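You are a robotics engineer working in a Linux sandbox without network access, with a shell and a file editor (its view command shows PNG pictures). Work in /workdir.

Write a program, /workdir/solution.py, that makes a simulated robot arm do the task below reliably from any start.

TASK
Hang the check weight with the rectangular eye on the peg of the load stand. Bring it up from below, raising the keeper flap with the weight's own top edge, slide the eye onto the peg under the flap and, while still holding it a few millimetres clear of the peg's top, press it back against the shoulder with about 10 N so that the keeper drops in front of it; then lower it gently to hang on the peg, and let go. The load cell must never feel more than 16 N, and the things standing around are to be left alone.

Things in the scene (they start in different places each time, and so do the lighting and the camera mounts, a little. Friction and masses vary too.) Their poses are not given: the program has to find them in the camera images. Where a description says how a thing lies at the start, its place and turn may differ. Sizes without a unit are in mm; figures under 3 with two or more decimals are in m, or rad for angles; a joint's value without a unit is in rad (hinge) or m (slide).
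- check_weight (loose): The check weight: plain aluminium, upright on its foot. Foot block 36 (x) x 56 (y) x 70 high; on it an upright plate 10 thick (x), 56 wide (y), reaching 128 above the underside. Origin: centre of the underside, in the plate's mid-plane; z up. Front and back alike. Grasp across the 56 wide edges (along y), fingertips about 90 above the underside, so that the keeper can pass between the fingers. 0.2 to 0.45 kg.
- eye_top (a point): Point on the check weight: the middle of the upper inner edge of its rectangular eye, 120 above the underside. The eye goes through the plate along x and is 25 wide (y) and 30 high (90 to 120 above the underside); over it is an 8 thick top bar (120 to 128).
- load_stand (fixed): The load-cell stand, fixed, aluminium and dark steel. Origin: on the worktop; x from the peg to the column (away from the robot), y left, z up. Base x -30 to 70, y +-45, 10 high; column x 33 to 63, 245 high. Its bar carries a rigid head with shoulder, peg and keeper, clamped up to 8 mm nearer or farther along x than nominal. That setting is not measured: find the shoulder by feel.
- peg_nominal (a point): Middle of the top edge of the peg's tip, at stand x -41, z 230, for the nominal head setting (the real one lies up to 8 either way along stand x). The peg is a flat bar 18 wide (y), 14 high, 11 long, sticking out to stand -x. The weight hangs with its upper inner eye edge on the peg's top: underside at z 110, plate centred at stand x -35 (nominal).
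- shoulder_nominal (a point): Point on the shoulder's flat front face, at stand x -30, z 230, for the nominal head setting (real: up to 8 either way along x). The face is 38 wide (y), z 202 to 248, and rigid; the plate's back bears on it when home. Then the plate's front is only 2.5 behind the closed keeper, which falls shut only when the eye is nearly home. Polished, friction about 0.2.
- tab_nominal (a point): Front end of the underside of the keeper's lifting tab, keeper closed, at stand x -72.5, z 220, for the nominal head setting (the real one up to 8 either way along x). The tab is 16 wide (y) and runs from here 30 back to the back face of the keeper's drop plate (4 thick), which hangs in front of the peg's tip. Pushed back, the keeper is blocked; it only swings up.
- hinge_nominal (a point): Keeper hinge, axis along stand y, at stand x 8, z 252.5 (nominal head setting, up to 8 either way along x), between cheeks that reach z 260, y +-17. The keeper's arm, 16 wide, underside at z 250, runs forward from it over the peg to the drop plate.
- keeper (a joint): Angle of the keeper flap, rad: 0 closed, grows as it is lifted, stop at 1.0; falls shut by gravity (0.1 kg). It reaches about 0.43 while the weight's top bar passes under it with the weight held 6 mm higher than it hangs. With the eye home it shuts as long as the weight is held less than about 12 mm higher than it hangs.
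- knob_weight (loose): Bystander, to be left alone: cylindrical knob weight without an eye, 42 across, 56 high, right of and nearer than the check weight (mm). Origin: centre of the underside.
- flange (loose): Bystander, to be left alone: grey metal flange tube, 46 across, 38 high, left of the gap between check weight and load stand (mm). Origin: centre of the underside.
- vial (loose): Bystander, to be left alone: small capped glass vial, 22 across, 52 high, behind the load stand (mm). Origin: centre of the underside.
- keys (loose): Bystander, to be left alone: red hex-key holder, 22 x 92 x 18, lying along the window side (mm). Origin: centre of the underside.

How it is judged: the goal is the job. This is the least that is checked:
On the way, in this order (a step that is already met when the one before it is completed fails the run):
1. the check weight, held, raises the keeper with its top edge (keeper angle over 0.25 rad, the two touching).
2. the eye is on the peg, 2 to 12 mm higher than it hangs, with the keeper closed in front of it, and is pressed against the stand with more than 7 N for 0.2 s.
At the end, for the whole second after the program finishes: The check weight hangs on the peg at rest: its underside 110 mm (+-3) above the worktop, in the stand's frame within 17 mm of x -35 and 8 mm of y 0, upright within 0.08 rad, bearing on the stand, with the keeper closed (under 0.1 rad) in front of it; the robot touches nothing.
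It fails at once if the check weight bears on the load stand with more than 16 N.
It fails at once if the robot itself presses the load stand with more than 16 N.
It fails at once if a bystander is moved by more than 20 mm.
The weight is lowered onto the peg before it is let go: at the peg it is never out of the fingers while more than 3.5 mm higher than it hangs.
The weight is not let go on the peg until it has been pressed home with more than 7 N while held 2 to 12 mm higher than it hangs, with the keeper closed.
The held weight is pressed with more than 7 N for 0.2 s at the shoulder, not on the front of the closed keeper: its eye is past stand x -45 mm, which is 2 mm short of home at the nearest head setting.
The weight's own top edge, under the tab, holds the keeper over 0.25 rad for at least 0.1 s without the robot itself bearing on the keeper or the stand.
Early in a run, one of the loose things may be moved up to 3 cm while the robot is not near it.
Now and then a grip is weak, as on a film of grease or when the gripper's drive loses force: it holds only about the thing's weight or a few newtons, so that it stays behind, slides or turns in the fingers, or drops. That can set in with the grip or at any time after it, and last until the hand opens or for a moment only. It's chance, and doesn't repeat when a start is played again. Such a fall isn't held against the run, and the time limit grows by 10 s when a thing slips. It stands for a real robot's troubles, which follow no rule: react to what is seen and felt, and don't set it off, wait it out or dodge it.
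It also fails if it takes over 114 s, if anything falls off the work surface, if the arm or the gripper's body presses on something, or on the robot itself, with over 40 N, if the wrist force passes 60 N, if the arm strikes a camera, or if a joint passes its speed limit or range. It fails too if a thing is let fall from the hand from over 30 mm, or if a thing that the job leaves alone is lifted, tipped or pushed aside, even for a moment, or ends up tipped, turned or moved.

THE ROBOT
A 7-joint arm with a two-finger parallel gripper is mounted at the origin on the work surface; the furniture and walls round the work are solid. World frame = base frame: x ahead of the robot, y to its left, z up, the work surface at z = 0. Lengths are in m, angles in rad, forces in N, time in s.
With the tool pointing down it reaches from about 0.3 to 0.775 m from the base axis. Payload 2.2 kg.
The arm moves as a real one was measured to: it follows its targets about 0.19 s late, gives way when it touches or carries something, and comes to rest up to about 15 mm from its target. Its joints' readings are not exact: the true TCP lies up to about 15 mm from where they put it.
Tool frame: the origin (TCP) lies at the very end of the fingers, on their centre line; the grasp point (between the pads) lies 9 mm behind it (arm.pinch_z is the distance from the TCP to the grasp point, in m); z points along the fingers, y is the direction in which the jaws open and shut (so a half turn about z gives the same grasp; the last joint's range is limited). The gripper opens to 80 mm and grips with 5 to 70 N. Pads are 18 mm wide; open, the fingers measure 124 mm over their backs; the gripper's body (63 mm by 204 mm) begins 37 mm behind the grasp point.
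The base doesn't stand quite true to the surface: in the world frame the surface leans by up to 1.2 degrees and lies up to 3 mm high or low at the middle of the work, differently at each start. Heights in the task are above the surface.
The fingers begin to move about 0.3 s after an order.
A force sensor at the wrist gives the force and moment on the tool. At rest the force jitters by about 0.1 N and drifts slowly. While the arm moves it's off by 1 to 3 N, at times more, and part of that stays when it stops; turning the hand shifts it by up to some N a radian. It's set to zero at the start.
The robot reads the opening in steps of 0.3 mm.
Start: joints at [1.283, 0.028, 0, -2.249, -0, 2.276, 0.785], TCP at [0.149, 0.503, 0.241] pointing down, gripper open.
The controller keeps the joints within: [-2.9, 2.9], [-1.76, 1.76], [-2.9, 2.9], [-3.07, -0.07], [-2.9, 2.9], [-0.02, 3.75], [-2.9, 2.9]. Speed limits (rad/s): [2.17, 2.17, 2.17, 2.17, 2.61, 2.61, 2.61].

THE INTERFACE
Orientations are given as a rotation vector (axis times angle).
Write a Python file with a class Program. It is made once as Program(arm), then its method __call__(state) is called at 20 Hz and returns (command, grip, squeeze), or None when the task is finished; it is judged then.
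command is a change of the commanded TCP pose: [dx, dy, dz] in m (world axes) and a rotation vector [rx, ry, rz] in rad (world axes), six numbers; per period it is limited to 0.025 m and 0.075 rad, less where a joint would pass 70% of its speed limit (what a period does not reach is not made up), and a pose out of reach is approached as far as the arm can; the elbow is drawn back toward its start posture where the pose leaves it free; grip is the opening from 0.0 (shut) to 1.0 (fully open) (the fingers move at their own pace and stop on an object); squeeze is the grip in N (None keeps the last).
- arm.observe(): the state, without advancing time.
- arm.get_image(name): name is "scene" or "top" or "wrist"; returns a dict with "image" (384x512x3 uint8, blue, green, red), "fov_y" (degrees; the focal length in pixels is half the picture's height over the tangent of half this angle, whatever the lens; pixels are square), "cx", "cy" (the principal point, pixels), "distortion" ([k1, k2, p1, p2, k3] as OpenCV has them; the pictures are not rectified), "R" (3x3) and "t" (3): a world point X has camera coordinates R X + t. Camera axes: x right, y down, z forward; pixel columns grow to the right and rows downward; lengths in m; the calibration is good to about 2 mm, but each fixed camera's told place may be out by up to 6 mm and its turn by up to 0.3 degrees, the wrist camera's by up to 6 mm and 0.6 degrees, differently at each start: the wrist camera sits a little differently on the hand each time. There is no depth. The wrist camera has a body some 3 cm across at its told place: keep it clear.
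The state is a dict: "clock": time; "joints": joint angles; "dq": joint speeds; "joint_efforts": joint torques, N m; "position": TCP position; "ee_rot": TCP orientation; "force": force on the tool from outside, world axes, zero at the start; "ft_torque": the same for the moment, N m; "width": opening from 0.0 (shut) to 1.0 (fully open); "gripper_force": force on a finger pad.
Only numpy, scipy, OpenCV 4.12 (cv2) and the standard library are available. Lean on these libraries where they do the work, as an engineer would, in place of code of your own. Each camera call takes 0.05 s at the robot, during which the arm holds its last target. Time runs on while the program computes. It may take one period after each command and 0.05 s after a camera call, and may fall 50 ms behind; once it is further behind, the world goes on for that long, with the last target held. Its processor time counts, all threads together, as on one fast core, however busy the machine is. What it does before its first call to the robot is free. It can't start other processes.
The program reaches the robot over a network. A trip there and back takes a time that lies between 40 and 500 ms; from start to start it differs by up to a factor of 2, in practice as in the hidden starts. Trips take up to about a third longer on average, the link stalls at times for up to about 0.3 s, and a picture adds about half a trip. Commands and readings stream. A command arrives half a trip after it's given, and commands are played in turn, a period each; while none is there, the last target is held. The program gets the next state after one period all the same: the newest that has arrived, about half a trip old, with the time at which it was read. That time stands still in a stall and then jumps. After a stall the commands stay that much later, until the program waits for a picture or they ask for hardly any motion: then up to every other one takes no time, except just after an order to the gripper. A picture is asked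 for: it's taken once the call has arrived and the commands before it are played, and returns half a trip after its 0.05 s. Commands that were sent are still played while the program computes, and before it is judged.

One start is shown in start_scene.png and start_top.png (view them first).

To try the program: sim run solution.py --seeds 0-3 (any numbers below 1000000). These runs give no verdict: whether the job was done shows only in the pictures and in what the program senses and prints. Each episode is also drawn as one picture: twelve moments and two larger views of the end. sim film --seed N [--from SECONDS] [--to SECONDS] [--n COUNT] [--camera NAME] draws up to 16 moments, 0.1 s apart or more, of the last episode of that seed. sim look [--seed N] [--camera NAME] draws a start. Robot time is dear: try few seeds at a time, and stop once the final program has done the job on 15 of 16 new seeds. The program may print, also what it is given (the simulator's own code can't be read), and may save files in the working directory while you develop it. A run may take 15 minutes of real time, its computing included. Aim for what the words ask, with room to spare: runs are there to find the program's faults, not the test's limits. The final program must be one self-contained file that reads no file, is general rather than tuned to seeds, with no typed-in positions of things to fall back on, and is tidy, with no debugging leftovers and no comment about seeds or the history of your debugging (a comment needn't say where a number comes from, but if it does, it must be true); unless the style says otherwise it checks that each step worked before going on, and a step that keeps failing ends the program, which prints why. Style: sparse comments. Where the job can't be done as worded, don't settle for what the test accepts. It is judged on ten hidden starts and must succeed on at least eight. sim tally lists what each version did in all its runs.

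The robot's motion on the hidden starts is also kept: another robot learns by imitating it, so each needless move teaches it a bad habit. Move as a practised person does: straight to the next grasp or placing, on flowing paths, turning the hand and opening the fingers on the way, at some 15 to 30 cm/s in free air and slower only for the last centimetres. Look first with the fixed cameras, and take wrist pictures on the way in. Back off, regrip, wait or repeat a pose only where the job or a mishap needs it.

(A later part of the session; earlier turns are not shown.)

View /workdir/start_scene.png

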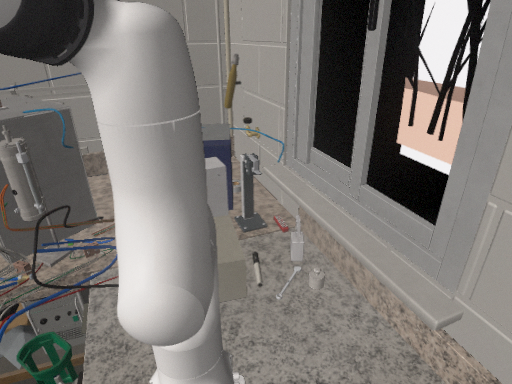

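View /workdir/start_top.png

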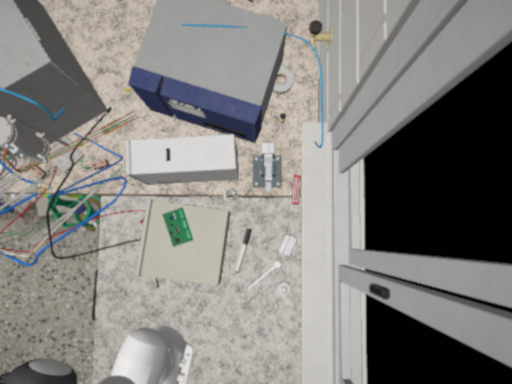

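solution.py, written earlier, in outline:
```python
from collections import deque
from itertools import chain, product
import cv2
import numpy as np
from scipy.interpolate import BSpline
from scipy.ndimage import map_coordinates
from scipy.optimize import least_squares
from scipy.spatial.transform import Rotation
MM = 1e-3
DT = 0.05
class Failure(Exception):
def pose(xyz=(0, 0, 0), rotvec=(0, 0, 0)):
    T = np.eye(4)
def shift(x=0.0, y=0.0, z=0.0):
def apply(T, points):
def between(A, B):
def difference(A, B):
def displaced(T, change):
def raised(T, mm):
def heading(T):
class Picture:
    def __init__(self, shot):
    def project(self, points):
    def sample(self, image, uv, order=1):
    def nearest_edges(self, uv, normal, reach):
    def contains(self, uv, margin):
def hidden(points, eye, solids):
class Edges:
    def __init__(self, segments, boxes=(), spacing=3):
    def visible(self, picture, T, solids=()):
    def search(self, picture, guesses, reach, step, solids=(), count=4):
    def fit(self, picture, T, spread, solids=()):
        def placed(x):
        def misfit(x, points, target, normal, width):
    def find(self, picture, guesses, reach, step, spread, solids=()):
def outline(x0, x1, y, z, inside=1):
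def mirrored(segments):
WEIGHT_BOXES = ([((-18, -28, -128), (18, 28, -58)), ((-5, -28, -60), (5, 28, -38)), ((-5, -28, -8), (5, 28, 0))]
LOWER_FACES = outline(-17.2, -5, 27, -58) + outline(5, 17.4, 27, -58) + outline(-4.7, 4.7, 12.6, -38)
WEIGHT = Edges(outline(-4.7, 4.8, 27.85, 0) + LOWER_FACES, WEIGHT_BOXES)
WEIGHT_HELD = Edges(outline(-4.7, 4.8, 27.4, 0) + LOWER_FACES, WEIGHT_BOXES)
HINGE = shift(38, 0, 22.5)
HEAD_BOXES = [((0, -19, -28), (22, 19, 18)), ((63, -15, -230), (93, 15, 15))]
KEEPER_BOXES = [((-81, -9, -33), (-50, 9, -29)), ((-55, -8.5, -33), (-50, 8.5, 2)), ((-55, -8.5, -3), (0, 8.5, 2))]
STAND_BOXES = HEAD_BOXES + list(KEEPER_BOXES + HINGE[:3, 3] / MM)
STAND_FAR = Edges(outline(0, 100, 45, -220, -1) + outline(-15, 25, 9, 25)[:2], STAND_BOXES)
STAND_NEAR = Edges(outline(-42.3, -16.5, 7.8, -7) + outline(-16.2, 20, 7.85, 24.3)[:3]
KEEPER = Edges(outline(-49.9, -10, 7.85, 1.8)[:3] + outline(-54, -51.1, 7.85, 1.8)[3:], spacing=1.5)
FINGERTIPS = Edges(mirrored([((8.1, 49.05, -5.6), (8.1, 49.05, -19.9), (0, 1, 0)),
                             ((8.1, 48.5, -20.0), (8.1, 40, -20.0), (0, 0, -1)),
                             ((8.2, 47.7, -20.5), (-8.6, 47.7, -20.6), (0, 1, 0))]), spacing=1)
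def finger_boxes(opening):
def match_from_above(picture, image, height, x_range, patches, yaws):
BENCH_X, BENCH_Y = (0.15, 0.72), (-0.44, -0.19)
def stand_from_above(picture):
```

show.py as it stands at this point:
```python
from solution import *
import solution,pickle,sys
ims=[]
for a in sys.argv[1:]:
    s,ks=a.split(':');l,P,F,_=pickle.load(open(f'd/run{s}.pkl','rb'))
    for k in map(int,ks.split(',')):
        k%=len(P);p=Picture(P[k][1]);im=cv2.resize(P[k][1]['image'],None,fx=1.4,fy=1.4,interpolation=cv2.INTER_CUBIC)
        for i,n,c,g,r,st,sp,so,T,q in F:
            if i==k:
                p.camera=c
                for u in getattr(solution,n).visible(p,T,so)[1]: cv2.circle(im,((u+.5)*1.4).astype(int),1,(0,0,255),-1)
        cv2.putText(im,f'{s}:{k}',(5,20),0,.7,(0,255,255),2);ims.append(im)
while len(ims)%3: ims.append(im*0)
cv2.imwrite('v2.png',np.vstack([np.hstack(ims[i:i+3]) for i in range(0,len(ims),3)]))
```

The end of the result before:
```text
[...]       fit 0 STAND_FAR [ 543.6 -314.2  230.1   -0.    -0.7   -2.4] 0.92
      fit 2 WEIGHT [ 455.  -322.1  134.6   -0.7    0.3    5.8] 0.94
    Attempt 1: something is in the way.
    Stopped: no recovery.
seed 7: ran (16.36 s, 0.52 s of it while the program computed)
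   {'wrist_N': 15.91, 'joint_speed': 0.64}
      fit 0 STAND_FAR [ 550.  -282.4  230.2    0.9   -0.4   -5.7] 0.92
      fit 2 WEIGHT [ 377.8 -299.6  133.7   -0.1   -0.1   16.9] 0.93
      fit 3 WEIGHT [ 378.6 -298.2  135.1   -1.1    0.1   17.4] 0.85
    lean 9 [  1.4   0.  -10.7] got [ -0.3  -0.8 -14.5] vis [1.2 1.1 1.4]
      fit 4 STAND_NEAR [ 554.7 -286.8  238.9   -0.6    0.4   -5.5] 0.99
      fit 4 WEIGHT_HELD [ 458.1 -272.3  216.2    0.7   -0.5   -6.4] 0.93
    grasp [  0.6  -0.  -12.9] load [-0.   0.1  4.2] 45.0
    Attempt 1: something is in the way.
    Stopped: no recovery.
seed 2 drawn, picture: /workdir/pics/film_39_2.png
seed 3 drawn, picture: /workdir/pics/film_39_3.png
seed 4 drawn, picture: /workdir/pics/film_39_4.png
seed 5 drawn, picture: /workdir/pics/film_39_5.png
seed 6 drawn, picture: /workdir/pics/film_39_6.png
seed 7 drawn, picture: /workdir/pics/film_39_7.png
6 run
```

```bash
cd /workdir; cat > tail.py <<'E'
from solution import *
import pickle,sys
np.set_printoptions(precision=1,suppress=True,linewidth=170)
for a in sys.argv[1:]:
    s,*r=a.split(':');l=pickle.load(open(f'd/run{s}.pkl','rb'))[0];print(s)
    for st,w,t,e,tr,se,pu,S,G in ([x for x in l if float(r[0])<x[0]['clock']<float(r[1])][::int(r[2])] if r else l[-15::2]):
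        H=pose(st['position'],st['ee_rot']);print(round(st['clock'],2),st['position']*1e3,np.degrees(curve([H,H],2)[0,3:]),between(S,H@np.linalg.inv(G))[:3,3]*1e3,'F',st['force'],'M',st['ft_torque']*10,'e',e[:3]*1e3,round(st['width']*80,1),round(st['gripper_force']))
E
python3 tail.py 2 4 5 6 7; python3 show.py 4:2 6:2 2:4 5:4 7:4 3:7
```

View /workdir/v2.png

```text
2
14.58 [ 456.4 -319.9  204.6] [-8.5 -4.7 -0.1] [-86.4   4.1 -18.3] F [-1.   0.4 -4.3] M [0.3 2.6 0.1] e [ 1.8  2.8 -3.9] 55.1 45
14.65 [ 460.2 -320.8  205.6] [-8.5 -4.7 -0.1] [-82.5   3.7 -17.3] F [-0.5  0.  -4. ] M [0.3 2.6 0. ] e [ 1.4  2.7 -4.6] 55.1 45
14.78 [ 468.  -322.7  207.2] [-8.5 -4.7 -0. ] [-74.6   3.  -15.7] F [-0.8  0.1 -4. ] M [ 0.2  2.3 -0. ] e [ 0.2  2.7 -5.1] 55.1 45
14.88 [ 474.4 -324.4  208.4] [-8.5 -4.7  0. ] [-67.9   2.4 -14.4] F [-0.4 -0.2 -4.5] M [0.2 2.4 0. ] e [ 0.4  2.4 -5. ] 55.1 45
14.97 [ 480.3 -325.9  209.8] [-8.6 -4.6  0. ] [-61.8   1.8 -13.1] F [-0.9 -0.3 -4. ] M [ 0.2  2.4 -0.1] e [ 0.9  2.  -4.6] 55.1 45
15.07 [ 486.8 -327.4  211.8] [-8.6 -4.5 -0. ] [-55.2   1.2 -11. ] F [-0.7 -0.1 -4.1] M [ 0.   2.3 -0. ] e [ 0.8  1.7 -4.4] 55.1 45
15.18 [ 493.6 -329.1  214.7] [-8.6 -4.5 -0.1] [-48.2   0.6  -8.1] F [-0.8  0.2 -4.6] M [ 0.1  2.2 -0. ] e [ 3.2  0.8 -2.9] 55.1 45
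15.26 [ 494.8 -329.4  215.7] [-8.7 -3.8  0.1] [-46.8   0.5  -7.2] F [-6.7  1.6 -5.1] M [ 3.5 14.5  0.3] e [ 1.9  1.  -3.7] 55.1 45
4
5.95 [ 406.3 -368.8  158.4] [45.2 -9.   0.1] [-145.2 -102.5  -71.3] F [-0.9  2.2  0.4] M [2.  3.5 1. ] e [ 2.7 -0.2  3.9] 80.0 1
6.29 [ 406.2 -368.7  158.4] [45.3 -9.   0.2] [-145.3 -102.5  -71.3] F [-0.7  1.7  0.6] M [0.9 2.9 0.7] e [ 2.8 -0.3  3.9] 80.0 1
6.38 [ 406.2 -368.7  158.4] [45.3 -9.   0.2] [-145.3 -102.5  -71.3] F [-0.4  1.6  0.6] M [0.9 2.9 0.6] e [ 2.8 -0.3  3.9] 80.0 1
6.46 [ 406.2 -368.7  158.4] [45.3 -9.   0.2] [-145.3 -102.5  -71.3] F [-0.8  1.6  0.6] M [0.9 2.9 0.7] e [ 2.8 -0.3  3.9] 80.0 1
6.59 [ 406.2 -368.7  158.6] [45.3 -8.9  0.2] [-145.3 -102.5  -71.2] F [-0.9  1.8 -0.1] M [0.8 3.4 0.6] e [ 2.8 -0.3  3.8] 80.0 1
6.69 [ 406.4 -369.2  158.7] [45.5 -8.5  0.3] [-145.  -102.8  -71. ] F [-2.7  3.2  0.1] M [4.5 7.8 1.2] e [ 2.9 -0.2  3.5] 80.0 2
6.79 [ 407.3 -370.7  159. ] [45.9 -7.7  0.4] [-143.7 -104.1  -70.7] F [-1.9  2.6 -1.4] M [2.9 5.1 0.9] e [2.7 0.4 2.6] 76.7 1
6.89 [ 409.9 -374.1  158.5] [46.7 -6.4  0.5] [-140.4 -106.7  -71.2] F [-11.8  12.2  10.7] M [21.8 22.4  3.5] e [2.4 0.7 1.6] 70.9 7
5
14.6 [ 480.  -281.1  199.5] [ -5.  -14.4   0.9] [-78.2   5.5 -22.6] F [ 0.1 -0.2 -3.5] M [-0.1  5.8 -0.1] e [-0.2  0.4  0.2] 55.1 45
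14.72 [ 482.3 -282.3  201.5] [ -5.  -14.6   0.8] [-75.9   4.5 -20.7] F [ 0.1 -0.3 -3. ] M [-0.1  6.2  0. ] e [ 0.6  1.  -1.4] 55.1 45
14.78 [ 484.5 -283.1  202.7] [ -4.8 -14.7   0.7] [-73.7   3.9 -19.5] F [-0.2 -0.6 -2.9] M [-0.2  6.1 -0. ] e [ 1.7  1.  -2.2] 55.1 45
14.92 [ 492.8 -284.1  205.8] [ -4.6 -14.8   0.3] [-65.3   3.5 -16.5] F [ 0.5 -0.4 -2.9] M [-0.1  5.8 -0.1] e [ 0.1  0.7 -3.9] 55.1 45
15.02 [ 500.  -284.1  207.8] [ -4.4 -14.9   0.1] [-58.1   4.1 -14.6] F [ 0.6  0.3 -2.6] M [ 0.2  5.6 -0. ] e [-0.4 -0.7 -4.1] 55.1 45
15.09 [ 505.4 -284.1  209.4] [ -4.3 -15.   -0. ] [-52.7   4.5 -13. ] F [ 0.3  0.5 -3.2] M [0.3 5.6 0. ] e [ 0.6 -2.  -3.3] 55.1 45
15.2 [ 512.8 -284.5  212.3] [ -4.1 -15.   -0.2] [-45.3   4.6 -10.3] F [-0.3 -0.1 -3.2] M [0.4 5.7 0.1] e [-0.7 -2.7 -3. ] 55.1 45
15.26 [ 514.8 -284.7  213.1] [ -3.8 -14.8  -0.2] [-43.2   4.6  -9.5] F [-5.5  0.4 -4.5] M [ 0.4 16.   3.6] e [ 0.2 -3.1 -1.9] 55.1 48
6
7.52 [ 458.2 -324.7  131.6] [  7.  -31.8  -2.2] [-90.7 -14.4 -91.6] F [-0.3 -0.7  4.2] M [-3.3  5.9 -0.2] e [-2.7  2.9 -2.7] 69.9 0
7.62 [ 459.7 -325.2  131.9] [  7.  -32.   -2.1] [-89.2 -14.7 -91.4] F [-0.4 -0.9  4.2] M [-3.8  6.  -0.7] e [-2.7  3.3 -5.4] 69.9 0
7.72 [ 460.3 -325.2  132. ] [  6.9 -32.2  -2. ] [-88.6 -14.8 -91.2] F [-0.8 -0.1  6.6] M [-4.5  5.2 -0.4] e [-2.5  3.3 -6.8] 69.9 0
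7.81 [ 460.6 -325.2  132.2] [  6.9 -32.3  -1.9] [-88.4 -14.8 -91.1] F [-0.7 -0.4  6.1] M [-5.   5.  -0.7] e [-1.3  3.5 -9.4] 69.9 0
7.91 [ 460.7 -325.2  132.4] [  6.9 -32.4  -1.8] [-88.3 -14.8 -90.9] F [-0.8 -0.3  6.1] M [-4.6  5.3 -0.6] e [ -1.    3.5 -10.1] 69.9 0
8.0 [ 460.8 -325.2  132.5] [  6.9 -32.4  -1.8] [-88.3 -14.8 -90.8] F [-0.9 -0.4  6.7] M [-5.1  5.  -0.7] e [ -1.1   3.4 -10.3] 69.9 0
8.11 [ 460.7 -325.1  132.6] [  6.9 -32.5  -1.7] [-88.4 -14.7 -90.7] F [-0.9 -0.3  7.3] M [-5.7  4.4 -0.6] e [ -1.    3.3 -10.4] 69.9 0
8.21 [ 460.6 -325.1  132.6] [  6.9 -32.5  -1.6] [-88.4 -14.7 -90.6] F [-1.7  0.3  8.5] M [-5.7  3.9 -0.5] e [ -1.    3.3 -10.4] 69.9 0
7
13.94 [ 464.7 -271.9  205. ] [-7.  -9.7  0.9] [-91.7   6.4 -21.6] F [-0.9 -0.5 -4.6] M [0.1 5.2 0. ] e [ 1.3 -2.2 -1.8] 55.1 45
14.06 [ 469.7 -272.6  206.8] [-6.8 -9.8  0.7] [-86.7   6.1 -19.8] F [-0.4 -0.6 -4.5] M [-0.   4.4  0.1] e [-0.2 -2.1 -3.1] 55.1 45
14.15 [ 474.5 -273.1  208. ] [-6.6 -9.7  0.6] [-81.9   6.  -18.6] F [-0.7 -0.5 -4. ] M [ 0.1  4.7 -0. ] e [-1.6 -2.1 -3.8] 55.1 45
14.25 [ 480.4 -274.2  209.2] [-6.4 -9.6  0.5] [-75.9   5.6 -17.3] F [-0.5 -0.8 -4.2] M [0.1 4.4 0. ] e [-0.7 -2.3 -3.9] 55.1 45
14.36 [ 487.2 -275.6  210.6] [-6.2 -9.5  0.4] [-68.9   4.8 -15.9] F [-0.3 -1.  -4.7] M [-0.   4.3 -0.1] e [-0.8 -2.  -3.9] 55.1 45
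14.46 [ 493.8 -277.1  212.1] [-6.  -9.4  0.2] [-62.2   4.  -14.3] F [-0.3 -0.8 -4.8] M [ 0.1  4.2 -0. ] e [-0.7 -1.7 -3.6] 55.1 45
14.53 [ 498.1 -278.   213.3] [-5.9 -9.3  0.2] [-57.8   3.5 -13.1] F [-0.5 -0.1 -5.1] M [ 0.2  4.2 -0.1] e [ 1.5 -1.8 -2.6] 55.1 45
14.65 [ 506.1 -279.8  216.1] [-5.8 -9.1  0. ] [-49.7   2.5 -10.2] F [-9.1  0.4 -5.5] M [-1.4 22.3  7.1] e [-0.7 -1.2 -3.2] 55.1 51
```

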